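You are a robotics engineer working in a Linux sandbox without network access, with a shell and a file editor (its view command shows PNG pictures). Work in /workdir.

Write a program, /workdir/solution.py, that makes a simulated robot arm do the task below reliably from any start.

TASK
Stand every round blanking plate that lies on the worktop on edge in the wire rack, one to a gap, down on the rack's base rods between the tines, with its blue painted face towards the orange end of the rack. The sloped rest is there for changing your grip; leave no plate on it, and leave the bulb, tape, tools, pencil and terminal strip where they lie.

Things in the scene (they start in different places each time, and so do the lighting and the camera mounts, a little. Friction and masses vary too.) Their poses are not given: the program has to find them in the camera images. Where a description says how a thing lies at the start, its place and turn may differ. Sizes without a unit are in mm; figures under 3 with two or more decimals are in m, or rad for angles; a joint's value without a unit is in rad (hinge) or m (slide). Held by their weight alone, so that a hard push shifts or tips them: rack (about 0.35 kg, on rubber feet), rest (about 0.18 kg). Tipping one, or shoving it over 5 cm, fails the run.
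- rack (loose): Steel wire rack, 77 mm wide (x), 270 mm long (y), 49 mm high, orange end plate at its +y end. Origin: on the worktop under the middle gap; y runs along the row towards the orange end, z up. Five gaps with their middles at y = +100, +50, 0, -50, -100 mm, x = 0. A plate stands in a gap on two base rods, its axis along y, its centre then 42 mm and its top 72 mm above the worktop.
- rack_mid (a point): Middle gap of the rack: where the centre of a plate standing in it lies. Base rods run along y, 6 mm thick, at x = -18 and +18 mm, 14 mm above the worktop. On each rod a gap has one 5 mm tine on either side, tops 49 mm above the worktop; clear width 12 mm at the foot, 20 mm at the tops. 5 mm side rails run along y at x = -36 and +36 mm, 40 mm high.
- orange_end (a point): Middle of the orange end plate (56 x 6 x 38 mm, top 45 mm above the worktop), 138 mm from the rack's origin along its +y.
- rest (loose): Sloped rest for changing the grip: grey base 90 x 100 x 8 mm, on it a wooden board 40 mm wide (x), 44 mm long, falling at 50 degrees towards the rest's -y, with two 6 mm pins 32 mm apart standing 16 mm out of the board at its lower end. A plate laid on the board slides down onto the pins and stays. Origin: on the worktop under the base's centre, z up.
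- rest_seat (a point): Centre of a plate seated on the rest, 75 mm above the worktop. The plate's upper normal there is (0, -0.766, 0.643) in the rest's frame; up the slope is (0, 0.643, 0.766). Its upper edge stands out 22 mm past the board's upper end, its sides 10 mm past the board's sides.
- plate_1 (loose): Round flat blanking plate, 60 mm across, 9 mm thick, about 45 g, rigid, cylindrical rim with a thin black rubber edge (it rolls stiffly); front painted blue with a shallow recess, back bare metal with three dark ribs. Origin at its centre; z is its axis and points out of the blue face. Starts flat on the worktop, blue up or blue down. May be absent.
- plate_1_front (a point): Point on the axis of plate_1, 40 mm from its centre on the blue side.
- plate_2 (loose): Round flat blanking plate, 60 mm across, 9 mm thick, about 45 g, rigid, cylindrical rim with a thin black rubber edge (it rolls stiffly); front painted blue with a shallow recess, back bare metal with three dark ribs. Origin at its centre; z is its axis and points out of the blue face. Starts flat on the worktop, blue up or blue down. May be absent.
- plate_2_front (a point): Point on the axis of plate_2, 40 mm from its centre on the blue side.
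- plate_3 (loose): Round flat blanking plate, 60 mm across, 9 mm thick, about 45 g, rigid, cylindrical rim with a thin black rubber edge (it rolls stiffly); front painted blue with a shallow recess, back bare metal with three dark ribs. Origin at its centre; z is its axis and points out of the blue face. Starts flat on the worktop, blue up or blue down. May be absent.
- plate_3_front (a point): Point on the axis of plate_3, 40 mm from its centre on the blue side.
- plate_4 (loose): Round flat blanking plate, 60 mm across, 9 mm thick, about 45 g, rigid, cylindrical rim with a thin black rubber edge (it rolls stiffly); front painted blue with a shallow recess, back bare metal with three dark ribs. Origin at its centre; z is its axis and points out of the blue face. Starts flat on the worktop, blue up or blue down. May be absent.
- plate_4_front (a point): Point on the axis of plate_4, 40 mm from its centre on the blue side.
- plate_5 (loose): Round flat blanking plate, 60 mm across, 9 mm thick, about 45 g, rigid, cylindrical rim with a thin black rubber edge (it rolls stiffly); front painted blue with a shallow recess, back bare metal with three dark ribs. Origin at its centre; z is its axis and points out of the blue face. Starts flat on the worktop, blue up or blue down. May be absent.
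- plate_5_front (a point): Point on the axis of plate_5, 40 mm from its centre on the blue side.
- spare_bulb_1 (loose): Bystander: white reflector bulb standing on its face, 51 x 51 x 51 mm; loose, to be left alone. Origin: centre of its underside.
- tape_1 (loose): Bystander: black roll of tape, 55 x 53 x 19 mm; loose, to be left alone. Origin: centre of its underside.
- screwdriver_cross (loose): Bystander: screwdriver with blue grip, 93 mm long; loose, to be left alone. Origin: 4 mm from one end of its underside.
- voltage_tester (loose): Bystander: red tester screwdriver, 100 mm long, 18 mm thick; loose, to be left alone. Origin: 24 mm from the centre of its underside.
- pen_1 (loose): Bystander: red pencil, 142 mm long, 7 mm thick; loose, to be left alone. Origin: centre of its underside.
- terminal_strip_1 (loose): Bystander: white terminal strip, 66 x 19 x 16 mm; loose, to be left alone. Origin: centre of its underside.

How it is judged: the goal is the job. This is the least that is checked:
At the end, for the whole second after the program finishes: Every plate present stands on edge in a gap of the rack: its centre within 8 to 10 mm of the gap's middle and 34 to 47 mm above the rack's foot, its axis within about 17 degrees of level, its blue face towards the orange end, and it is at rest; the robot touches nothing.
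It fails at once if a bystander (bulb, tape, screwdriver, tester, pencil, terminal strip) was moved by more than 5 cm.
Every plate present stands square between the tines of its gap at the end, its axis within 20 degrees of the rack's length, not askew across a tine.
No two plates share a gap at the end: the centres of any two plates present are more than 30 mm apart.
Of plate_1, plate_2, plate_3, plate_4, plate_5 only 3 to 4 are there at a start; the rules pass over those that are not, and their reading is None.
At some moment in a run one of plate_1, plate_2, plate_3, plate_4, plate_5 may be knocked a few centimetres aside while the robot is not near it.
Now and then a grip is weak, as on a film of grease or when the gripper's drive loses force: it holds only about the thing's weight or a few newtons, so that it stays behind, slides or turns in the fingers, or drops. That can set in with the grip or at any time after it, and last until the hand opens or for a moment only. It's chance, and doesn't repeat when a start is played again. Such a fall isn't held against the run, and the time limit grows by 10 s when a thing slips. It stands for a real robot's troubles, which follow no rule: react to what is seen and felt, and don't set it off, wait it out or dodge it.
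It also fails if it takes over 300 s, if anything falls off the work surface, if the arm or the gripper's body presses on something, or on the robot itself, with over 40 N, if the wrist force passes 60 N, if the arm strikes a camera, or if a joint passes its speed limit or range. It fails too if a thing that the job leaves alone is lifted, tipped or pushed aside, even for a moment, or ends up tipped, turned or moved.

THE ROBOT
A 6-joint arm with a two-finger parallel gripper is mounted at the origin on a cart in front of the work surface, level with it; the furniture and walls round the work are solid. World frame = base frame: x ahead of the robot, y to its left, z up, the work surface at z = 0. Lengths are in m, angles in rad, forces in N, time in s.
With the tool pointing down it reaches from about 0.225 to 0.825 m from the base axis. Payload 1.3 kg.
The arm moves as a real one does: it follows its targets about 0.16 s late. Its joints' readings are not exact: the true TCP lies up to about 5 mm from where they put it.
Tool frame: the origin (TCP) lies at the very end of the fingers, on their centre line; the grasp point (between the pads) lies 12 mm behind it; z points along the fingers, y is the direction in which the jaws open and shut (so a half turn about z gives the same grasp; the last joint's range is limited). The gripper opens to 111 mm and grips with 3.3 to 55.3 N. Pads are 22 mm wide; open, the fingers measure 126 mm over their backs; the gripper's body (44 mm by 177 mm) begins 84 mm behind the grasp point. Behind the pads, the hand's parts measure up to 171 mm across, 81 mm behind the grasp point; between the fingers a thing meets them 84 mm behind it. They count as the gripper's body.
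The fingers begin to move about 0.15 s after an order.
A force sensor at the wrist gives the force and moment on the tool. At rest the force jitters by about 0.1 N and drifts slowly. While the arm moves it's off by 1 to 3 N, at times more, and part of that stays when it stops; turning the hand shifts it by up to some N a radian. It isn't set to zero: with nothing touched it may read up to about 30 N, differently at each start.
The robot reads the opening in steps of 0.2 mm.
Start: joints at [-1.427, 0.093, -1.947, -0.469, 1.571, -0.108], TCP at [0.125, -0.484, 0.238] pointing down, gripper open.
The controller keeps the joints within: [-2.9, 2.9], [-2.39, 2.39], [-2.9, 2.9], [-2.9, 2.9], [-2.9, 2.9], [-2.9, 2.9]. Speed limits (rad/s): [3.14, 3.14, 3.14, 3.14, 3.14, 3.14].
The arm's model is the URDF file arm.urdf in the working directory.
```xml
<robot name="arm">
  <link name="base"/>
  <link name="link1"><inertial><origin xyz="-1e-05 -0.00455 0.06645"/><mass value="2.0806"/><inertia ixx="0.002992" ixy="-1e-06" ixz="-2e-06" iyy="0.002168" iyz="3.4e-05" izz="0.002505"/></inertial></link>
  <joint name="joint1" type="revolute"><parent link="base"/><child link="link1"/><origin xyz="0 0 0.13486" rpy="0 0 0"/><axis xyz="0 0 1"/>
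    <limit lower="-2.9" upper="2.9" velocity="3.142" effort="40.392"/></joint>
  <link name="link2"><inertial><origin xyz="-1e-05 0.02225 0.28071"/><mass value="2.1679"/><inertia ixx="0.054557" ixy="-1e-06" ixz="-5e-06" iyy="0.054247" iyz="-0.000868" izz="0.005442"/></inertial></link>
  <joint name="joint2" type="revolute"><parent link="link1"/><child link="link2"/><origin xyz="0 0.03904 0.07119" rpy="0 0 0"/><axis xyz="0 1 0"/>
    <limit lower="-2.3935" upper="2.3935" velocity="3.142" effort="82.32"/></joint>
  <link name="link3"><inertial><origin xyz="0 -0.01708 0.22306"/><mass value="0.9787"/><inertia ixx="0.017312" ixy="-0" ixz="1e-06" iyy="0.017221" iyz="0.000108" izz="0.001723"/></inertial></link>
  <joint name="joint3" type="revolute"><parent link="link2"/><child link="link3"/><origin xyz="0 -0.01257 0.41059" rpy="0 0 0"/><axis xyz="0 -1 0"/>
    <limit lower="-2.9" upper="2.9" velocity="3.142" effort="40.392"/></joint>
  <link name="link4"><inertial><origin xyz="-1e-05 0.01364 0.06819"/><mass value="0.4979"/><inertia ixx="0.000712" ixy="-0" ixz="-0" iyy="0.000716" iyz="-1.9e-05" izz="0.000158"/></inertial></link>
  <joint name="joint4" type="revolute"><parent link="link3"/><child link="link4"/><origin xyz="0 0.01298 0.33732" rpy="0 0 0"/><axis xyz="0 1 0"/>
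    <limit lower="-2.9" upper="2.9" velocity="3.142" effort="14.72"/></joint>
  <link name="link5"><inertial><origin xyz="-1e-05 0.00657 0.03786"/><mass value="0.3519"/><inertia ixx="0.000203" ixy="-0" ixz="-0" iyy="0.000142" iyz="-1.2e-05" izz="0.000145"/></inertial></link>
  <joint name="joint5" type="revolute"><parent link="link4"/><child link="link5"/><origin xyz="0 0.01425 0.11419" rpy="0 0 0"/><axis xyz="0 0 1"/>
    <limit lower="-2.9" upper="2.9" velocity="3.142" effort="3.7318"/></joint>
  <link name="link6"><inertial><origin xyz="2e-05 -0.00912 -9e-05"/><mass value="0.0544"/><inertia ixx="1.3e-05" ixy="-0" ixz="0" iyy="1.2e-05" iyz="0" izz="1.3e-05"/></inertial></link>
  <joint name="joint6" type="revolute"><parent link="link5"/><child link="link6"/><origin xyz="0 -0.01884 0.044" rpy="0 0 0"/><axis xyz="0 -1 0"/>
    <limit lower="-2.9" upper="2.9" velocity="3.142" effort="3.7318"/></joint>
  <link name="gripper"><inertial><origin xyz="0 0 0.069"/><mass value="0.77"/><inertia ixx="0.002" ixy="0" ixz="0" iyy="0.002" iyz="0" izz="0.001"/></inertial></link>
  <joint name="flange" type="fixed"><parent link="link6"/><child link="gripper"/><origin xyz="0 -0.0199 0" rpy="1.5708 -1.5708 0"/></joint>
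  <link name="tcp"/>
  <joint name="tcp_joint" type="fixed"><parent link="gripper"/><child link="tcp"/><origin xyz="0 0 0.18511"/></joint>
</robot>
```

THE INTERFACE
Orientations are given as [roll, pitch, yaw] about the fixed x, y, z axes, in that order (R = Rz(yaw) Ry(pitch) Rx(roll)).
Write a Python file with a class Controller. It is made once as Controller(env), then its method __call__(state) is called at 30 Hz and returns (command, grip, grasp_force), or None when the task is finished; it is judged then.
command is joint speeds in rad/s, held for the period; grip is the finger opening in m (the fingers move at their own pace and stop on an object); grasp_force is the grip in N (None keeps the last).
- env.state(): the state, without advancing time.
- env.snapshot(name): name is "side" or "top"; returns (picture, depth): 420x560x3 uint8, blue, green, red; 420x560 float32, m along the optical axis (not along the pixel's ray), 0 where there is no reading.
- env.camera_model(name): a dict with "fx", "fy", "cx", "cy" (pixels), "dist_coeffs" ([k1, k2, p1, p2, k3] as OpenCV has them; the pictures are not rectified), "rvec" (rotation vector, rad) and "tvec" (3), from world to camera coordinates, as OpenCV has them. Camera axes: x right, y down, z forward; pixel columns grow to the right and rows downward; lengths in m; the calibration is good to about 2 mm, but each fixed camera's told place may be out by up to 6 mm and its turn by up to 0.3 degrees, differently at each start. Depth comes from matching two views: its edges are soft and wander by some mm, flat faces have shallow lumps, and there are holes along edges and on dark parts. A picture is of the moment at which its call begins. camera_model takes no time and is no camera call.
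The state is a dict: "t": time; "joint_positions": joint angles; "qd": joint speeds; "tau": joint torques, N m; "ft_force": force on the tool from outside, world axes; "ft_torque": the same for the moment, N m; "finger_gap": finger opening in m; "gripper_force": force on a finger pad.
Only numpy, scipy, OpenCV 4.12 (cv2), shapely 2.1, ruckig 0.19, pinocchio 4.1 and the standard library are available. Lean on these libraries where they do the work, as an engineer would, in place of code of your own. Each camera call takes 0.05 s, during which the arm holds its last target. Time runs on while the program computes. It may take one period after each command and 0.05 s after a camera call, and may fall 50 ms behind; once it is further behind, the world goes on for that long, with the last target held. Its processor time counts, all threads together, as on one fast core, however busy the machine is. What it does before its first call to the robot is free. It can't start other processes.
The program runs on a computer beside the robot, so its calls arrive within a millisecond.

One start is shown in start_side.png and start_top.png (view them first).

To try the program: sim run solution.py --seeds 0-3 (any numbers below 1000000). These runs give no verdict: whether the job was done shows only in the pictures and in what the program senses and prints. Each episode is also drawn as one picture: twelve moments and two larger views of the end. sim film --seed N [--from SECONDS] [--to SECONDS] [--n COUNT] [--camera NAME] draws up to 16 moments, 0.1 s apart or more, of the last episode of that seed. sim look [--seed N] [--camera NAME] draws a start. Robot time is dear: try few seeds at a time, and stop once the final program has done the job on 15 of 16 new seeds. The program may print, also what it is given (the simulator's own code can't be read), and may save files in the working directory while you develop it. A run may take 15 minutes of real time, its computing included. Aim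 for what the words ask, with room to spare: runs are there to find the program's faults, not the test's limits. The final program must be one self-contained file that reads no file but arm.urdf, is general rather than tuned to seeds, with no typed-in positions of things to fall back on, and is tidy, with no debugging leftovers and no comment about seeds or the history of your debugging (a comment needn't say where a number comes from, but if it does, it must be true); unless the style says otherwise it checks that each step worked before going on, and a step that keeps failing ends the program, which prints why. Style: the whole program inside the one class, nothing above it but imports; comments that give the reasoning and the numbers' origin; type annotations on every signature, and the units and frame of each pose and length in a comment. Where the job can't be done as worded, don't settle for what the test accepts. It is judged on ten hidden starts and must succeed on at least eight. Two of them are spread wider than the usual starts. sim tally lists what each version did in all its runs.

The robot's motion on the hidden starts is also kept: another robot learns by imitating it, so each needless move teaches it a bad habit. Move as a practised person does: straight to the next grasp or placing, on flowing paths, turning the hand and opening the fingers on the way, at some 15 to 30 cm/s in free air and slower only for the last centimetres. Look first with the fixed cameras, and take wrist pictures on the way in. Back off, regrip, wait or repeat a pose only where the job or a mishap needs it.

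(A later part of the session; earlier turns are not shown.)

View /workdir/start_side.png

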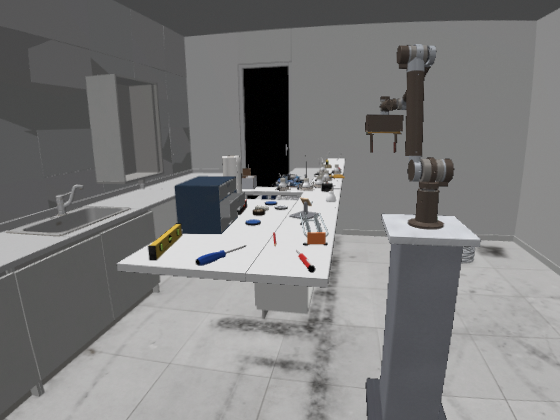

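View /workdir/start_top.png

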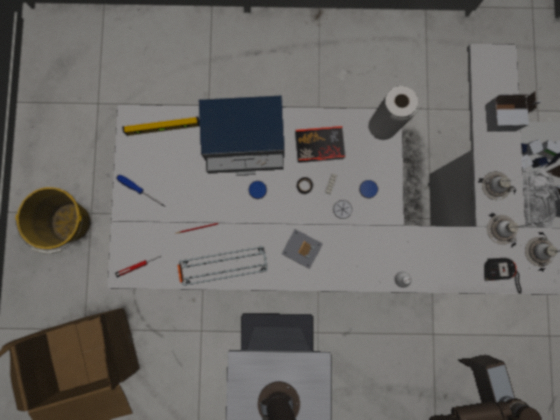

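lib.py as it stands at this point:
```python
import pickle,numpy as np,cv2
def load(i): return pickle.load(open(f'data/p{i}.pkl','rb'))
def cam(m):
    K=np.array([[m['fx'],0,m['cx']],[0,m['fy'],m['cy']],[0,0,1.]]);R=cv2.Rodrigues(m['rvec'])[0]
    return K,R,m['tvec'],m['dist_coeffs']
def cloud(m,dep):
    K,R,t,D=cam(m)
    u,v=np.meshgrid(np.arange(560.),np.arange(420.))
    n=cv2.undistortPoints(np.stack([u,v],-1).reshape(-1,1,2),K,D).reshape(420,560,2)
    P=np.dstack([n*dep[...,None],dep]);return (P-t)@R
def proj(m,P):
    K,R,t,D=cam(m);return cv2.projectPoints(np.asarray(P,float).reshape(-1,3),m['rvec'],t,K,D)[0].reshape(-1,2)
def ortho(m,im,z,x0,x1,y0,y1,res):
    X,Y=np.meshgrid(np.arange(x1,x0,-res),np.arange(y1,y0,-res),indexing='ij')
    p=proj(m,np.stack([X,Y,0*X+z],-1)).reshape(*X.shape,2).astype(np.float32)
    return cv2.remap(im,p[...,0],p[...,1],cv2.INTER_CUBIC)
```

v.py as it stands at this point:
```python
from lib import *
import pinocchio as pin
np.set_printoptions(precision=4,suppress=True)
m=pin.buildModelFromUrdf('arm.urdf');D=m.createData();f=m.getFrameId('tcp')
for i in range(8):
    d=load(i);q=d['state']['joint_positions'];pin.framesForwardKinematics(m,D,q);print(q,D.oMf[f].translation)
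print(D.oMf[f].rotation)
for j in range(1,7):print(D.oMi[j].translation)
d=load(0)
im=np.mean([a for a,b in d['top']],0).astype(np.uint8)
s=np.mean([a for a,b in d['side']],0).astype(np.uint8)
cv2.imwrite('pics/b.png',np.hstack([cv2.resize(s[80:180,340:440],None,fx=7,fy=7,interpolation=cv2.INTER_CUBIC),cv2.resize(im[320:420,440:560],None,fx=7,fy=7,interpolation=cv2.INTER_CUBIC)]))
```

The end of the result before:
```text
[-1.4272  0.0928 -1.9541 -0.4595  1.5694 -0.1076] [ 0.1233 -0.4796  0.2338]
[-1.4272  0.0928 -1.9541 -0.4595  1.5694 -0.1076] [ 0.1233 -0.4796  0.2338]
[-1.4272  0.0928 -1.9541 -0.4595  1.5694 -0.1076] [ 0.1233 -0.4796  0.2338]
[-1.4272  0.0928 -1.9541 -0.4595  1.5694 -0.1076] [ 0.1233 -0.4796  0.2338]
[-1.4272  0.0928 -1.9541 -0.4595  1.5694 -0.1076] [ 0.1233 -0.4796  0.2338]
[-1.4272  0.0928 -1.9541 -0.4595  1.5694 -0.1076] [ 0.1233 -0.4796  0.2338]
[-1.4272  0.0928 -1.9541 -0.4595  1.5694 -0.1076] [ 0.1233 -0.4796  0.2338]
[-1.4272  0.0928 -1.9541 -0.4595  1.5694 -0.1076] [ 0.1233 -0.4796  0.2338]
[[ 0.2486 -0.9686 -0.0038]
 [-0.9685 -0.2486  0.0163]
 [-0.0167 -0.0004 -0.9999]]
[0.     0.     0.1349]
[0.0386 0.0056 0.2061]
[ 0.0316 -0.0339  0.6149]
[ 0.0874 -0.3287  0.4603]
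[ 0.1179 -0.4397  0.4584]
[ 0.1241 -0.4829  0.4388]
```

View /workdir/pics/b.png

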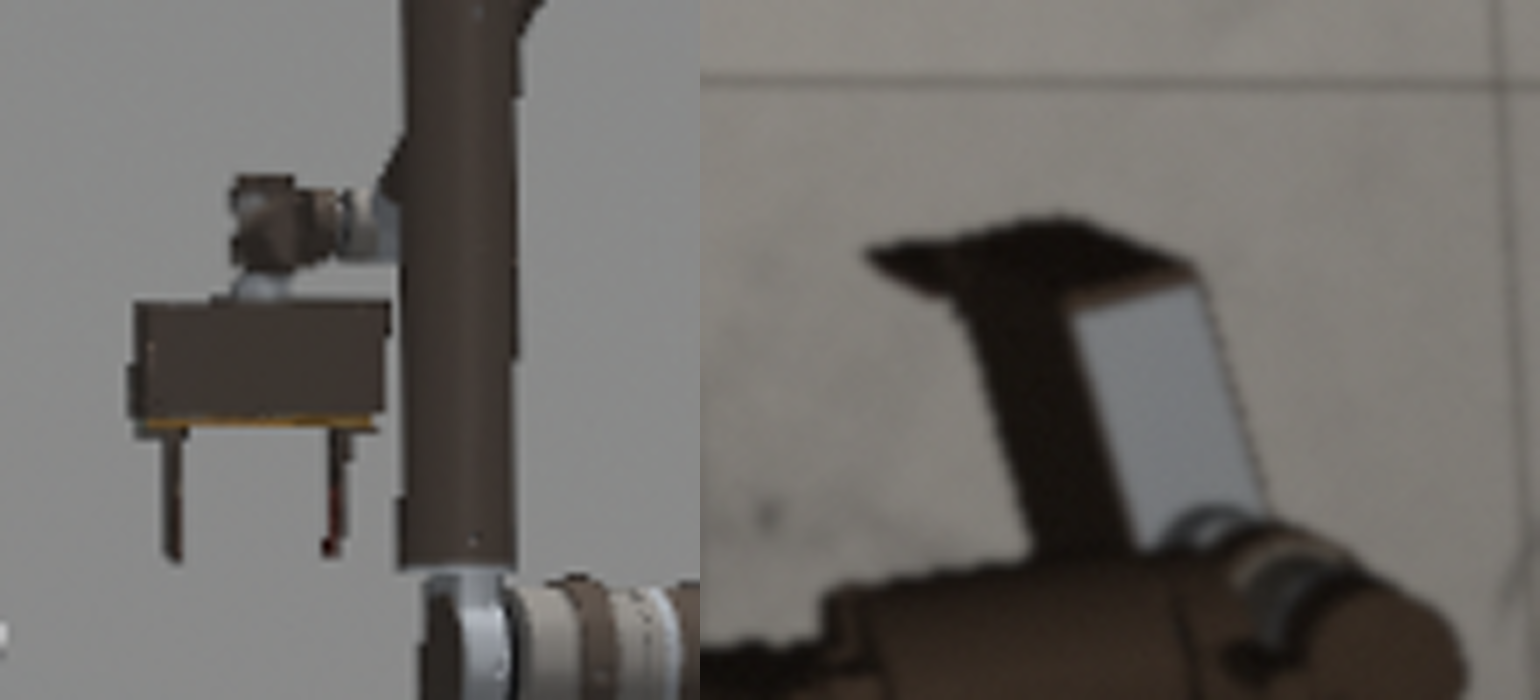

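```bash
cd /workdir; cat > v.py <<'E'
from lib import *
from scipy.optimize import minimize
from scipy.ndimage import map_coordinates as mc
np.set_printoptions(precision=4,suppress=True)
def place(p,P):
    c,s=np.cos(p[2]),np.sin(p[2]);return P@np.array([[c,s,0],[-s,c,0],[0,0,1]])+[p[0],p[1],0]
def samp(m,im,P):
    u=proj(m,P);return mc(im,[u[:,1],u[:,0]],order=1)
def view(m,im,p,z,w,h,res):
    X,Y=np.meshgrid(np.arange(w,-w,-res),np.arange(h,-h,-res),indexing='ij')
    u=proj(m,place(p,np.stack([X,Y,0*X+z],-1).reshape(-1,3))).reshape(*X.shape,2).astype(np.float32)
    return cv2.remap(im,u[...,0],u[...,1],cv2.INTER_CUBIC)
A=[];B=[];S=[]
for i in range(8):
    d=load(i);m=d['top_cam'];im=np.mean([a for a,b in d['top']],0).astype(np.float32)
    dep=np.median([b for a,b in d['top']],0);P=cloud(m,dep)
    hsv=cv2.cvtColor(im/255,cv2.COLOR_BGR2HSV)
    ok=(P[...,0]>.25)&(P[...,0]<.7)&(abs(P[...,1])<.55)&(P[...,2]>0.02)&(P[...,2]<.1)
    mask=ok&(hsv[...,0]>12)&(hsv[...,0]<45)&(hsv[...,1]>.4)
    n,l,st,c=cv2.connectedComponentsWithStats(mask.astype(np.uint8))
    out=[]
    for k in range(1,n):
        if st[k,4]>15: print(i,st[k,4],np.median(P[l==k],0),np.median(hsv[l==k],0));out.append((np.median(hsv[l==k],0)[0],np.median(P[l==k],0),st[k,4]))
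    out=[o for o in out if o[2]>30]
    o=max(out,key=lambda o:o[1][1])[1];w=max(out,key=lambda o:o[1][2])[1]
    g=im.mean(2);dark=cv2.morphologyEx(g,cv2.MORPH_BLACKHAT,np.ones((7,7)))
    ys=np.linspace(-.12,.12,40);W=np.array([[x,y,z] for x,z in((-.036,.04),(.036,.04),(-.018,.014),(.018,.014)) for y in ys])
    O=np.array([[x,.138,.04] for x in np.linspace(-.026,.026,20)]);org=im[...,2]-im[...,0]
    f=lambda p:-samp(m,dark,place(p,W)).mean()-samp(m,org,place(p,O)).mean()*.3
    p=min(([o[0]+.138*np.sin(a),o[1]-.138*np.cos(a),a] for a in np.arange(-3,3,.02)),key=f)
    p=minimize(f,p,method='Nelder-Mead',options=dict(initial_simplex=np.vstack([p,p+np.diag([.003,.003,.02])]),xatol=1e-5)).x
    print(' rack',p);A.append(view(m,im,p,.04,.05,.16,.0004))
    t=np.linspace(-1,1,20)*.9
    E=np.array([[s*.045,u*.05,.006,s,0,0] for s in(-1,1) for u in t]+[[u*.045,s*.05,.006,0,s,0] for s in(-1,1) for u in t])
    f=lambda p:-np.sqrt(np.abs(samp(m,g,place(p,E[:,:3]+.002*E[:,3:]))-samp(m,g,place(p,E[:,:3]-.002*E[:,3:])))).mean()
    p=min(([w[0]+a,w[1]+b,c] for a in np.arange(-.009,.01,.003) for b in np.arange(-.015,.016,.003) for c in np.arange(-.7,.7,.06)),key=f)
    p=minimize(f,p,method='Nelder-Mead',options=dict(initial_simplex=np.vstack([p,p+np.diag([.003,.003,.02])]),xatol=1e-5)).x
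    print(' rest',p);B.append(view(m,im,p,.065,.065,.065,.0004))
for a in B:
    for k in range(-6,7): cv2.line(a,(162+25*k,155),(162+25*k,170 if k else 200),(0,255,0),1)
cv2.imwrite('pics/a.png',np.vstack([np.hstack(A[k:k+2]) for k in range(0,8,2)]+[np.hstack([np.mean(A,0)]*2)])*1.3)
cv2.imwrite('pics/b.png',np.vstack([np.hstack(B[k:k+4]) for k in range(0,8,4)])*1.3)
E
python3 v.py
```

View /workdir/pics/a.png

View /workdir/pics/b.png

```text
0 75 [0.5095 0.4726 0.0363] [20.8064  0.7058  0.4676]
0 111 [0.4812 0.1216 0.0624] [28.1171  0.5738  0.4265]
 rack [ 0.479   0.3401 -0.2432]
 rest [0.4786 0.1259 0.3878]
1 96 [0.5295 0.099  0.0585] [31.1673  0.5525  0.4882]
1 51 [0.4049 0.3644 0.0308] [19.7784  0.7649  0.6147]
 rack [0.4097 0.225  0.0437]
 rest [0.529  0.1032 0.1358]
2 59 [0.555  0.3341 0.0313] [20.9143  0.7213  0.5863]
2 124 [0.4265 0.053  0.0615] [33.0046  0.6278  0.5319]
 rack [0.5854 0.1982 0.2224]
 rest [0.426  0.0583 0.1844]
3 89 [ 0.5901 -0.0601  0.0671] [31.7073  0.6042  0.3676]
3 56 [0.5698 0.364  0.0366] [23.25    0.7191  0.4701]
 rack [ 0.5415  0.2293 -0.2057]
 rest [ 0.592  -0.0552 -0.2768]
4 77 [0.5558 0.0734 0.0601] [29.8734  0.4659  0.4618]
4 57 [0.4745 0.4738 0.0322] [23.7895  0.6897  0.3833]
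 rack [ 0.4674  0.3365 -0.0617]
 rest [0.5513 0.0775 0.3311]
5 95 [ 0.5204 -0.0002  0.056 ] [30.7595  0.5895  0.5235]
5 45 [0.5004 0.4449 0.0249] [26.7073  0.8693  0.4118]
 rack [ 0.4724  0.3074 -0.2108]
 rest [ 0.5194  0.0061 -0.0687]
6 111 [0.5669 0.1067 0.0533] [31.938   0.5997  0.5755]
6 60 [0.5313 0.4469 0.0283] [28.6394  0.8206  0.4118]
 rack [ 0.5129  0.3094 -0.1346]
 rest [0.5626 0.1109 0.4586]
7 105 [0.55   0.1078 0.0624] [33.9873  0.5525  0.5373]
7 58 [0.4785 0.4684 0.0327] [24.8602  0.8011  0.3711]
 rack [ 0.4673  0.3325 -0.1109]
 rest [0.5484 0.1128 0.0805]
[ WARN:0@5.554] global loadsave.cpp:1063 imwrite_ Unsupported depth image for selected encoder is fallbacked to CV_8U.
```

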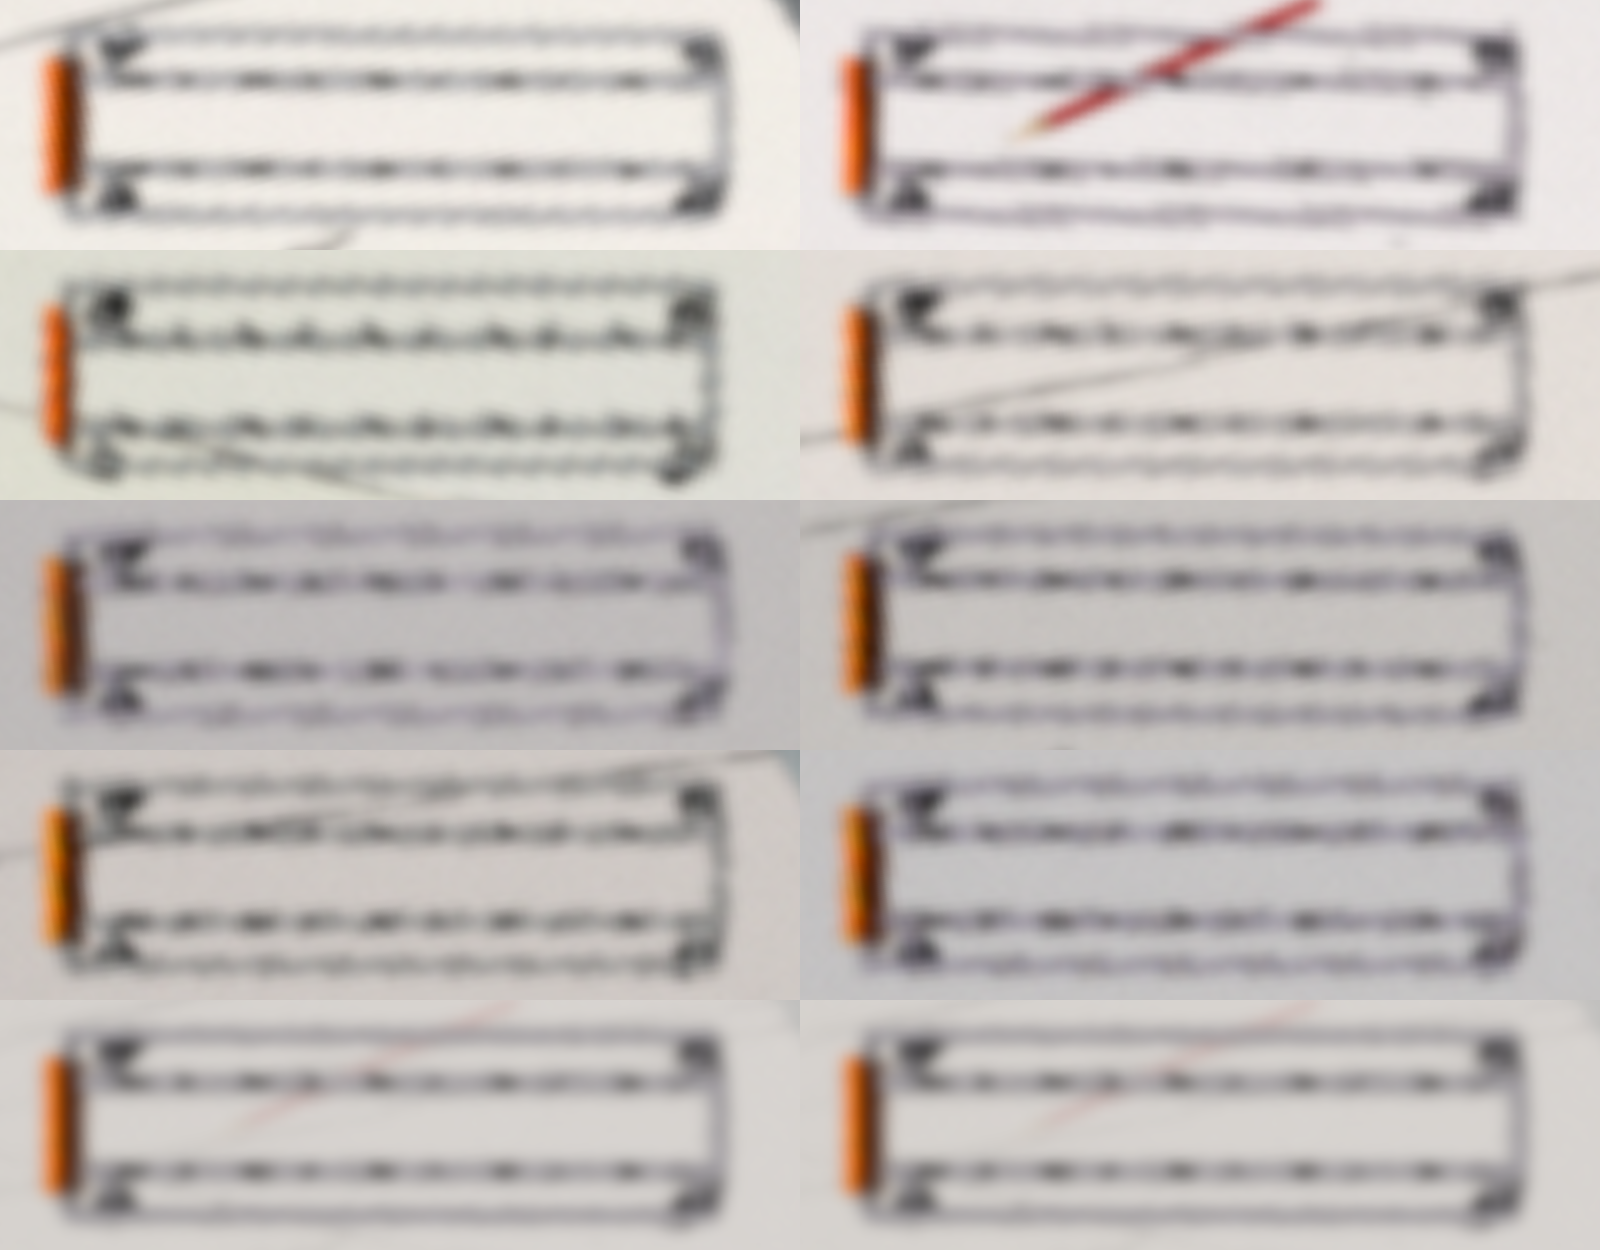

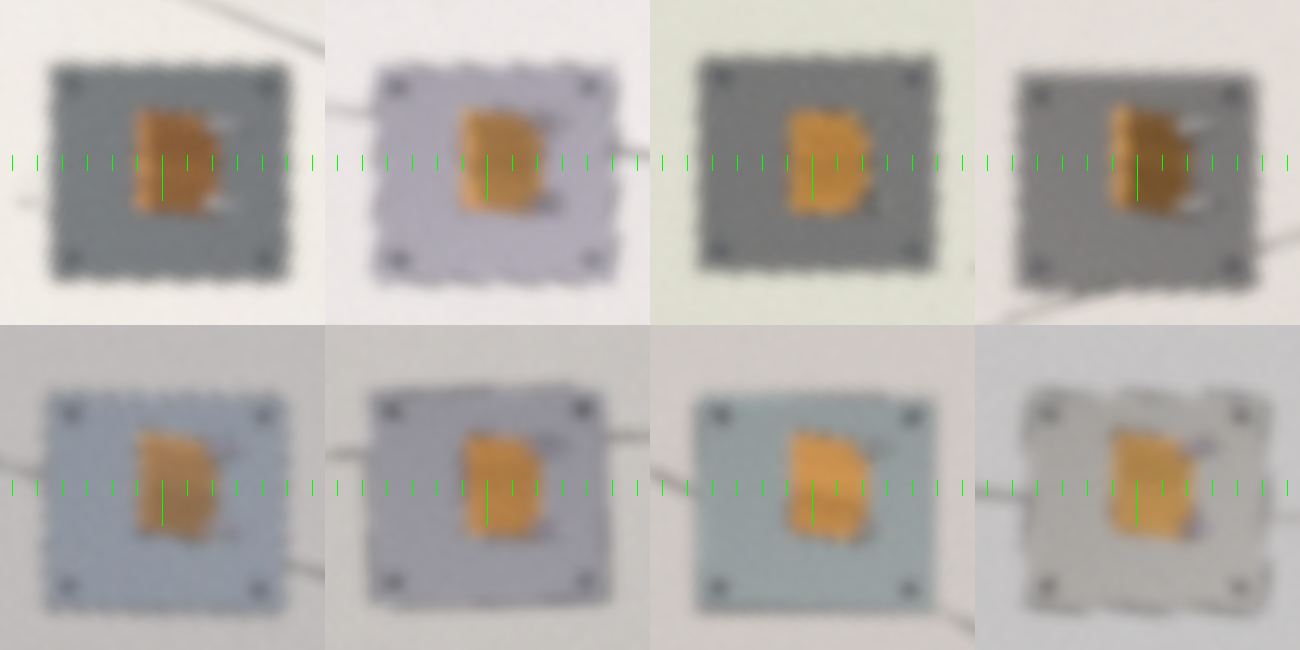

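```bash
cd /workdir; cat > probe2.py <<'E'
import numpy as np, pickle, os, cv2, pinocchio as pin, ruckig
class Controller:
    def __init__(self, env):
        self.env=env;self.m=pin.buildModelFromUrdf('arm.urdf');self.d=self.m.createData();self.f=self.m.getFrameId('tcp')
        self.s=env.state();self.q=np.array(self.s['joint_positions']);p,R=self.fk(self.q)
        self.base=np.r_[p,R[:,2],self.q[5]];self.goal=self.base.copy();self.legs=[];self.clock=0;self.grip=.085;self.force=20
        self.log=[];self.pics=[];self.g=self.run()
    def fk(self,q):
        pin.framesForwardKinematics(self.m,self.d,q);T=self.d.oMf[self.f];return T.translation.copy(),T.rotation.copy()
    def ik(self,p,a,q):
        q=q.copy()
        for _ in range(40):
            P,R=self.fk(q);e=np.r_[p-P,a-R[:,2]]
            if e@e<1e-12:break
            J=pin.computeFrameJacobian(self.m,self.d,q,self.f,pin.LOCAL_WORLD_ALIGNED)[:,:5].copy();J[3:]=-pin.skew(R[:,2])@J[3:]
            dq=np.linalg.solve(J.T@J+1e-6*np.eye(5),J.T@e);q[:5]+=dq*min(1,.4/max(abs(dq).max(),1e-9))
        return q
    def pose(self,p,a,jaw,near):
        p,a,jaw=map(np.array,(p,a,jaw));q=self.ik(p,a,np.r_[np.arctan2(p[1],p[0]),.1,-1.95,-.47,1.57,0]);R=self.fk(q)[1]
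        t=np.arctan2(-R[:,0]@jaw,R[:,1]@jaw);c=[t+k*np.pi for k in(-1,0,1) if abs(t+k*np.pi)<2.85]
        return np.r_[p,a,min(c,key=lambda x:abs(x-near))]
    def go(self,s,v):
        D=s-self.goal;self.goal=s.copy();L=max(np.linalg.norm(D[:3]),np.linalg.norm(D[3:6])*.25,abs(D[6])*.15,1e-5)
        i=ruckig.InputParameter(1);i.current_position=[0];i.target_position=[L];i.max_velocity=[v];i.max_acceleration=[.8];i.max_jerk=[5]
        t=ruckig.Trajectory(1);ruckig.Ruckig(1).calculate(i,t);self.legs.append((self.clock,t,D/L))
    def now(self): return self.base+sum(t.at_time(min(self.clock-t0,t.duration))[0][0]*D for t0,t,D in self.legs)
    def wait(self,T):
        while max([t0+t.duration for t0,t,D in self.legs]+[0])+T>self.clock: yield
    def pic(self,n,side=True):
        self.pics.append((n,self.env.state(),self.env.snapshot('top'),self.env.state(),self.env.snapshot('side') if side else None))
    def run(self):
        dn=[0,0,-1.];self.pic('start')
        for x,y,jaw in((.42,-.25,(1,0,0)),):
            self.go(self.pose([x,y,.04],dn,jaw,1),.28);yield from self.wait(-.2);self.pic('moving',False);yield from self.wait(.5);self.pic('hover')
        self.grip=.07
        for v in(.015,.03):
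            s=self.goal.copy();s[2]=.02;self.go(s,.1);yield from self.wait(.4)
            f0=self.s['ft_force'].copy();s[2]=-.008;self.go(s,v)
            for _ in self.wait(.3):
                if self.s['ft_force'][2]-f0[2]>4:break
                yield
            self.base=self.now();self.legs=[];self.base[2]=self.fk(self.s['joint_positions'])[0][2]+.001;self.goal=self.base.copy()
            for _ in range(15):yield
            self.pic('touch')
        s=self.goal.copy();s[2]=.15;self.go(s,.28);yield from self.wait(-.3);self.grip=.06
        for n,p,a,j,near in(('place',[.5,.05,.11],[0,.766,-.643],[1,0,0],1.5),('regrip',[.5,.09,.125],[0,-.643,-.766],[0,-.766,.643],0),('rack',[.47,.25,.11],dn,[0,1,0],0),('rack2',[.47,.42,.11],dn,[0,1,0],-2)):
            if n=='regrip':self.grip=.03
            self.go(self.pose(p,a,j,near),.28);yield from self.wait(-.1);self.pic(n+'_mov',False);yield from self.wait(.5);self.pic(n)
    def __call__(self,s):
        self.s=s
        try: next(self.g)
        except StopIteration:
            n=len([f for f in os.listdir('data') if f.startswith('m')])
            pickle.dump(dict(log=self.log,pics=self.pics,top_cam=self.env.camera_model('top'),side_cam=self.env.camera_model('side')),open(f'data/m{n}.pkl','wb'));return None
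        self.clock+=1/30;x=self.now();q=self.ik(x[:3],x[3:6]/np.linalg.norm(x[3:6]),self.q);q[5]=x[6]
        c=(q-self.q)*30;self.q=q;self.log.append((s,x,q,self.fk(s['joint_positions'])[0],self.grip));return c,self.grip,self.force
E
sim run probe2.py --seeds 0; cat > v.py <<'E'
from lib import *
np.set_printoptions(precision=4,suppress=True,linewidth=200)
d=pickle.load(open('data/m0.pkl','rb'))
for k,(s,x,q,p,g) in enumerate(d['log']):
    if k%8==0 or p[2]<.006: print(round(s['t'],2),x[:3],p,s['ft_force'].round(1),g,round(s['finger_gap'],4))
T=[];S=[]
for n,s,(im,dep),s2,side in d['pics']:
    if side is None or n=='start':continue
    T.append(cv2.resize(im[150:330,80:420],None,fx=2.5,fy=2.5,interpolation=cv2.INTER_CUBIC))
cv2.imwrite('pics/a.png',np.vstack([np.hstack(T[k:k+2]) for k in (1,3,5)]))
E
python3 v.py
```

View /workdir/pics/a.png

```text
seed 0: ran (20.12 s, 0.1 s of it while the program computed)
  peaks (forces smoothed over 0.04 s; joint_speed as a share of its limit): {'wrist_N': 16.72, 'joint_speed': 0.61}
seed 0 drawn, picture: /workdir/pics/film_9_0.png
1 run
0.0 [ 0.1233 -0.4796  0.2338] [ 0.1233 -0.4796  0.2338] [  3.3   6.2 -10.3] 0.085 0.1111
0.37 [ 0.1375 -0.4686  0.2245] [ 0.1236 -0.4807  0.2348] [  3.    6.1 -10.1] 0.085 0.0989
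0.63 [ 0.1846 -0.4321  0.1938] [ 0.1501 -0.4628  0.2197] [  3.    6.7 -10.7] 0.085 0.085
0.9 [ 0.2371 -0.3915  0.1595] [ 0.2013 -0.425   0.1911] [  3.6   5.5 -10.3] 0.085 0.085
1.17 [ 0.2895 -0.351   0.1252] [ 0.2545 -0.3848  0.1571] [  4.3   6.  -11.1] 0.085 0.085
1.43 [ 0.342  -0.3104  0.0909] [ 0.308  -0.3446  0.1228] [  4.5   5.2 -10.7] 0.085 0.085
1.7 [ 0.3933 -0.2706  0.0574] [ 0.3616 -0.3039  0.0884] [  4.7   5.5 -10.4] 0.085 0.085
2.02 [ 0.419  -0.2507  0.0406] [ 0.4144 -0.2538  0.0521] [  6.5   8.1 -10.6] 0.085 0.085
2.28 [ 0.42 -0.25  0.04] [ 0.4246 -0.2508  0.0449] [  4.8   6.1 -10.4] 0.085 0.085
2.55 [ 0.42 -0.25  0.04] [ 0.4244 -0.2533  0.0438] [  5.    5.5 -10.8] 0.085 0.085
2.92 [ 0.42   -0.25    0.0363] [ 0.425  -0.253   0.0436] [  5.2   5.8 -10.6] 0.07 0.085
3.18 [ 0.42   -0.25    0.0203] [ 0.4272 -0.2545  0.0346] [  4.9   5.4 -10.7] 0.07 0.0703
3.45 [ 0.42 -0.25  0.02] [ 0.4261 -0.2537  0.0246] [  4.6   5.7 -10.4] 0.07 0.0701
3.72 [ 0.42 -0.25  0.02] [ 0.4254 -0.2531  0.0238] [  4.7   5.9 -10.8] 0.07 0.0701
3.98 [ 0.42   -0.25    0.0163] [ 0.4252 -0.253   0.0225] [  4.6   5.8 -10.3] 0.07 0.0701
4.25 [ 0.42   -0.25    0.0123] [ 0.4251 -0.2529  0.0185] [  5.3   5.6 -10.3] 0.07 0.0701
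4.52 [ 0.42   -0.25    0.0083] [ 0.4251 -0.2529  0.0145] [  4.9   5.5 -10.5] 0.07 0.0701
4.78 [ 0.42   -0.25    0.0043] [ 0.4252 -0.2529  0.0105] [  4.7   5.5 -10.7] 0.07 0.0701
5.05 [ 0.42   -0.25    0.0003] [ 0.4252 -0.2529  0.0064] [  4.9   5.6 -10.4] 0.07 0.0701
5.08 [ 0.42   -0.25   -0.0002] [ 0.4252 -0.2529  0.0059] [  5.    5.6 -10.5] 0.07 0.0701
5.12 [ 0.42   -0.25   -0.0007] [ 0.4252 -0.2529  0.0054] [  4.6   5.6 -10.5] 0.07 0.0701
5.15 [ 0.42   -0.25   -0.0012] [ 0.4252 -0.2529  0.0049] [  4.3   5.4 -10.7] 0.07 0.0701
5.18 [ 0.42   -0.25   -0.0017] [ 0.4252 -0.2529  0.0044] [  4.6   5.2 -10.5] 0.07 0.0701
5.22 [ 0.42   -0.25   -0.0022] [ 0.4252 -0.2529  0.0039] [  4.9   5.3 -10. ] 0.07 0.0701
5.25 [ 0.42   -0.25   -0.0027] [ 0.4252 -0.2529  0.0034] [  4.7   5.  -10.4] 0.07 0.0701
5.28 [ 0.42   -0.25   -0.0032] [ 0.4252 -0.2529  0.0029] [  5.1   5.4 -10.6] 0.07 0.0701
5.32 [ 0.42   -0.25   -0.0037] [ 0.4252 -0.2529  0.0024] [  5.1   5.7 -11. ] 0.07 0.0701
5.35 [ 0.42   -0.25   -0.0042] [ 0.4252 -0.2529  0.0019] [  5.    6.  -10.2] 0.07 0.0701
5.38 [ 0.42   -0.25   -0.0047] [ 0.4252 -0.2529  0.0014] [  5.    6.  -10.3] 0.07 0.0701
5.42 [ 0.42   -0.25   -0.0052] [ 0.4252 -0.2529  0.0009] [  4.8   5.8 -10.7] 0.07 0.0701
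5.45 [ 0.42   -0.25   -0.0057] [ 0.4252 -0.2529  0.0004] [  4.9   5.5 -10.3] 0.07 0.0701
5.48 [ 0.42   -0.25   -0.0062] [ 0.4252 -0.2529 -0.0001] [  4.9   5.5 -10.5] 0.07 0.0701
5.52 [ 0.42   -0.25    0.0004] [ 0.4252 -0.253  -0.0006] [ 3.7  6.7 -5.5] 0.07 0.0701
5.55 [ 0.42   -0.25    0.0004] [ 0.4252 -0.2535 -0.0005] [ 3.9  6.4 -7.1] 0.07 0.0701
5.58 [ 0.42   -0.25    0.0004] [ 0.4252 -0.2534 -0.0005] [ 3.   7.5 -5.5] 0.07 0.0701
5.62 [ 0.42   -0.25    0.0004] [ 0.4252 -0.2536 -0.0006] [ 2.4  7.4 -3.6] 0.07 0.0701
5.65 [ 0.42   -0.25    0.0004] [ 0.4252 -0.2534 -0.0005] [ 4.1  6.4 -6.6] 0.07 0.0701
5.68 [ 0.42   -0.25    0.0004] [ 0.4251 -0.2533 -0.0005] [ 6.3  4.8 -9. ] 0.07 0.0701
5.72 [ 0.42   -0.25    0.0004] [ 0.4249 -0.2527 -0.0006] [ 6.2  4.8 -9.3] 0.07 0.0701
5.75 [ 0.42   -0.25    0.0004] [ 0.4245 -0.2522 -0.0006] [ 5.5  5.4 -9.7] 0.07 0.0701
5.78 [ 0.42   -0.25    0.0004] [ 0.424  -0.252  -0.0007] [  4.9   5.7 -10.4] 0.07 0.0701
5.82 [ 0.42   -0.25    0.0004] [ 0.4237 -0.252  -0.0006] [  4.7   6.1 -10.8] 0.07 0.0701
5.85 [ 0.42   -0.25    0.0004] [ 0.4238 -0.2522 -0.0001] [  5.    5.9 -10.8] 0.07 0.0701
5.88 [ 0.42   -0.25    0.0004] [ 0.4239 -0.2523  0.0004] [  5.2   5.4 -10.2] 0.07 0.0701
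5.92 [ 0.42   -0.25    0.0004] [ 0.424  -0.2524  0.0008] [  5.2   5.4 -10.4] 0.07 0.0701
5.95 [ 0.42   -0.25    0.0004] [ 0.424  -0.2525  0.0012] [  5.3   5.5 -10.6] 0.07 0.0701
5.98 [ 0.42   -0.25    0.0004] [ 0.4241 -0.2526  0.0016] [  4.9   5.8 -10.3] 0.07 0.0701
6.02 [ 0.42   -0.25    0.0005] [ 0.4242 -0.2527  0.0019] [  4.9   6.  -10.6] 0.07 0.0701
6.15 [ 0.42   -0.25    0.0007] [ 0.4245 -0.2528  0.0029] [  5.1   5.9 -10.8] 0.07 0.0701
6.18 [ 0.42   -0.25    0.0013] [ 0.4245 -0.2528  0.003 ] [  5.    5.9 -10.6] 0.07 0.0701
6.22 [ 0.42   -0.25    0.0024] [ 0.4245 -0.2529  0.0032] [  5.1   5.5 -10.7] 0.07 0.0701
6.25 [ 0.42   -0.25    0.0042] [ 0.4245 -0.2528  0.0033] [  5.    5.7 -10.8] 0.07 0.0701
6.28 [ 0.42   -0.25    0.0064] [ 0.4245 -0.2528  0.0035] [  4.8   5.8 -11.1] 0.07 0.0701
6.32 [ 0.42   -0.25    0.0089] [ 0.4244 -0.2528  0.0039] [  4.9   5.7 -10.8] 0.07 0.0701
6.35 [ 0.42   -0.25    0.0115] [ 0.4243 -0.2527  0.0046] [  5.1   5.8 -10.6] 0.07 0.0701
6.38 [ 0.42  -0.25   0.014] [ 0.4242 -0.2526  0.0057] [  5.    5.6 -10.8] 0.07 0.0701
6.48 [ 0.42   -0.25    0.0192] [ 0.4238 -0.2523  0.0111] [  4.6   5.5 -10.5] 0.07 0.0701
6.75 [ 0.42 -0.25  0.02] [ 0.4242 -0.2525  0.0225] [  5.    6.  -10.4] 0.07 0.0701
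7.02 [ 0.42 -0.25  0.02] [ 0.4246 -0.2529  0.0232] [  4.6   5.9 -10.7] 0.07 0.0701
7.28 [ 0.42   -0.25    0.0143] [ 0.4248 -0.253   0.0233] [  4.9   6.1 -10.7] 0.07 0.0701
7.55 [ 0.42   -0.25    0.0063] [ 0.4266 -0.2544  0.0183] [  5.3   6.  -10.3] 0.07 0.0701
7.82 [ 0.42   -0.25   -0.0017] [ 0.4269 -0.2546  0.0088] [  5.3   5.6 -10.4] 0.07 0.0701
7.92 [ 0.42   -0.25   -0.0047] [ 0.4262 -0.254   0.005 ] [  5.    6.6 -10.4] 0.07 0.0701
7.95 [ 0.42   -0.25   -0.0057] [ 0.426  -0.2539  0.0038] [  4.6   5.8 -10.4] 0.07 0.0701
7.98 [ 0.42   -0.25   -0.0066] [ 0.4258 -0.2538  0.0027] [  4.7   5.5 -10.4] 0.07 0.0701
8.02 [ 0.42   -0.25   -0.0074] [ 0.4257 -0.2537  0.0016] [  4.9   5.5 -10.3] 0.07 0.0701
8.05 [ 0.42   -0.25   -0.0079] [ 0.4256 -0.2536  0.0005] [  5.2   6.2 -10.7] 0.07 0.0701
8.08 [ 0.42  -0.25  -0.008] [ 0.4255 -0.2536 -0.0006] [ 5.1  6.8 -7.3] 0.07 0.0701
8.12 [ 0.42   -0.25    0.0005] [ 0.4258 -0.2541 -0.0005] [ 2.7  7.1 -5. ] 0.07 0.0701
8.15 [ 0.42   -0.25    0.0005] [ 0.4258 -0.2542 -0.0006] [-1.6 11.7  8. ] 0.07 0.0701
8.18 [ 0.42   -0.25    0.0005] [ 0.4258 -0.2542 -0.0005] [-0.9 10.9  6.7] 0.07 0.0701
8.22 [ 0.42   -0.25    0.0005] [ 0.4258 -0.2543 -0.0005] [-0.2  9.1  3.5] 0.07 0.0701
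8.25 [ 0.42   -0.25    0.0005] [ 0.4258 -0.2542 -0.0004] [ 3.6  5.8 -4.2] 0.07 0.0701
8.28 [ 0.42   -0.25    0.0005] [ 0.4256 -0.2539 -0.0004] [ 6.2  4.8 -8.8] 0.07 0.0701
8.32 [ 0.42   -0.25    0.0005] [ 0.4254 -0.2532 -0.0004] [ 6.1  5.  -8.8] 0.07 0.0701
8.35 [ 0.42   -0.25    0.0005] [ 0.4247 -0.2529 -0.0006] [ 5.4  4.7 -9.1] 0.07 0.0701
8.38 [ 0.42   -0.25    0.0005] [ 0.4243 -0.2525 -0.0006] [  5.    5.5 -10. ] 0.07 0.0701
8.42 [ 0.42   -0.25    0.0005] [ 0.4238 -0.2523 -0.0007] [  4.5   5.8 -10.5] 0.07 0.0701
8.45 [ 0.42   -0.25    0.0005] [ 0.4237 -0.2522 -0.0005] [  4.7   5.9 -10.5] 0.07 0.0701
8.48 [ 0.42   -0.25    0.0005] [ 0.4239 -0.2523  0.    ] [  5.1   5.5 -10.3] 0.07 0.0701
8.52 [ 0.42   -0.25    0.0005] [ 0.424  -0.2524  0.0006] [  4.9   5.8 -10.5] 0.07 0.0701
8.55 [ 0.42   -0.25    0.0005] [ 0.4241 -0.2525  0.001 ] [  4.9   5.8 -10.6] 0.07 0.0701
8.58 [ 0.42   -0.25    0.0005] [ 0.4241 -0.2525  0.0013] [  4.9   6.  -10.8] 0.07 0.0701
8.62 [ 0.42   -0.25    0.0006] [ 0.4242 -0.2526  0.0017] [  4.9   5.2 -10.7] 0.07 0.0701
8.75 [ 0.42   -0.25    0.0008] [ 0.4245 -0.2528  0.0029] [  5.1   5.8 -10.7] 0.07 0.0701
8.78 [ 0.42   -0.25    0.0014] [ 0.4246 -0.2528  0.003 ] [  5.3   5.8 -10.6] 0.07 0.0701
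8.82 [ 0.42   -0.25    0.0025] [ 0.4246 -0.2528  0.0032] [  4.8   5.9 -10.8] 0.07 0.0701
8.85 [ 0.42   -0.25    0.0044] [ 0.4246 -0.2528  0.0033] [  5.    5.9 -10.7] 0.07 0.0701
8.88 [ 0.42   -0.25    0.0072] [ 0.4246 -0.2528  0.0036] [  4.9   5.8 -10.9] 0.07 0.0701
8.92 [ 0.42   -0.25    0.0108] [ 0.4245 -0.2528  0.004 ] [  4.8   5.6 -10.6] 0.07 0.0701
8.95 [ 0.42   -0.25    0.0153] [ 0.4243 -0.2527  0.0047] [  4.2   5.3 -10.9] 0.07 0.0701
8.98 [ 0.42   -0.25    0.0208] [ 0.4241 -0.2525  0.0059] [  4.7   5.3 -10.5] 0.07 0.0701
9.25 [ 0.42   -0.25    0.0878] [ 0.4223 -0.2511  0.0416] [  5.1   5.5 -10.8] 0.07 0.0701
9.52 [ 0.4201 -0.2498  0.1423] [ 0.4231 -0.2517  0.1106] [  4.4   5.8 -10.4] 0.06 0.0701
9.78 [ 0.4268 -0.2246  0.1466] [ 0.4227 -0.2487  0.1483] [  4.8   5.3 -10. ] 0.06 0.0607
10.05 [ 0.4447 -0.1574  0.1377] [ 0.433  -0.2097  0.1463] [  4.6   6.6 -10.1] 0.06 0.06
10.32 [ 0.4638 -0.0859  0.1281] [ 0.4528 -0.1415  0.141 ] [ 4.6  4.9 -8.4] 0.06 0.06
10.58 [ 0.4828 -0.0143  0.1186] [ 0.4726 -0.0703  0.1312] [ 4.7  4.9 -6.2] 0.06 0.06
10.85 [0.4975 0.0408 0.1112] [ 0.4911 -0.0003  0.1213] [ 4.5  3.9 -6.5] 0.06 0.06
11.17 [0.5  0.05 0.11] [0.5024 0.0447 0.1153] [ 4.2  4.  -5.6] 0.06 0.06
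11.43 [0.5  0.05 0.11] [0.5046 0.0484 0.1136] [ 4.8  4.1 -5.4] 0.06 0.06
11.8 [0.5  0.05 0.11] [0.505  0.0487 0.1131] [ 5.1  4.1 -5. ] 0.03 0.06
12.07 [0.5    0.053  0.1111] [0.5065 0.0483 0.113 ] [ 5.   3.8 -5.4] 0.03 0.0427
12.33 [0.5    0.0609 0.1141] [0.5077 0.0495 0.1129] [ 3.6  4.8 -5. ] 0.03 0.03
12.6 [0.5    0.0694 0.1173] [0.5077 0.0596 0.1161] [ 1.3  6.5 -7. ] 0.03 0.03
12.87 [0.5    0.0778 0.1204] [0.504  0.0701 0.1167] [ -1.8   5.5 -10.6] 0.03 0.03
13.13 [0.5    0.086  0.1235] [0.5031 0.0876 0.1226] [ -3.7   5.1 -11.9] 0.03 0.03
13.4 [0.5    0.0899 0.125 ] [0.5024 0.0942 0.1246] [ -4.8   2.  -12.8] 0.03 0.03
13.72 [0.5   0.09  0.125] [0.5039 0.0937 0.1273] [ -4.8   1.1 -12.7] 0.03 0.03
13.98 [0.5   0.09  0.125] [0.5045 0.0925 0.1279] [ -5.1   1.2 -12. ] 0.03 0.03
14.35 [0.4993 0.0936 0.1247] [0.5047 0.0922 0.1281] [ -5.1   1.1 -12.3] 0.03 0.03
14.62 [0.4912 0.1371 0.1206] [0.5023 0.1035 0.1231] [ -4.8   0.7 -12.7] 0.03 0.03
14.88 [0.4783 0.206  0.1141] [0.4956 0.1588 0.1193] [ -5.2   0.8 -12.7] 0.03 0.03
15.15 [0.4705 0.2471 0.1103] [0.4837 0.2229 0.1143] [ -5.7   2.7 -11.3] 0.03 0.03
15.47 [0.47 0.25 0.11] [0.4771 0.2515 0.1151] [ -5.1   2.1 -10.8] 0.03 0.03
15.73 [0.47 0.25 0.11] [0.4753 0.2525 0.1139] [ -4.2   2.3 -10.6] 0.03 0.03
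16.1 [0.47   0.2508 0.11  ] [0.4747 0.2525 0.1136] [ -4.5   2.6 -10.5] 0.03 0.03
16.37 [0.47   0.2664 0.11  ] [0.4743 0.2531 0.1136] [ -5.1   0.9 -10.7] 0.03 0.03
16.63 [0.47   0.2953 0.11  ] [0.4749 0.272  0.115 ] [ -5.2  -0.7 -10.9] 0.03 0.03
16.9 [0.47   0.3246 0.11  ] [0.475  0.3012 0.1151] [ -3.3  -4.8 -10.7] 0.03 0.03
17.17 [0.47   0.3539 0.11  ] [0.4752 0.3307 0.1151] [ -1.5  -7.3 -10. ] 0.03 0.03
17.43 [0.47   0.3833 0.11  ] [0.4753 0.3601 0.115 ] [  2.   -8.7 -11.6] 0.03 0.03
17.7 [0.47   0.4104 0.11  ] [0.4754 0.3895 0.115 ] [  5.1  -6.9 -10.6] 0.03 0.03
17.97 [0.47   0.4199 0.11  ] [0.4736 0.4142 0.115 ] [ 8.3 -4.  -9.9] 0.03 0.03
18.28 [0.47 0.42 0.11] [0.4737 0.4212 0.1149] [  9.1  -4.3 -10.7] 0.03 0.03
18.55 [0.47 0.42 0.11] [0.4746 0.4221 0.1144] [  8.6  -4.1 -10. ] 0.03 0.03
```

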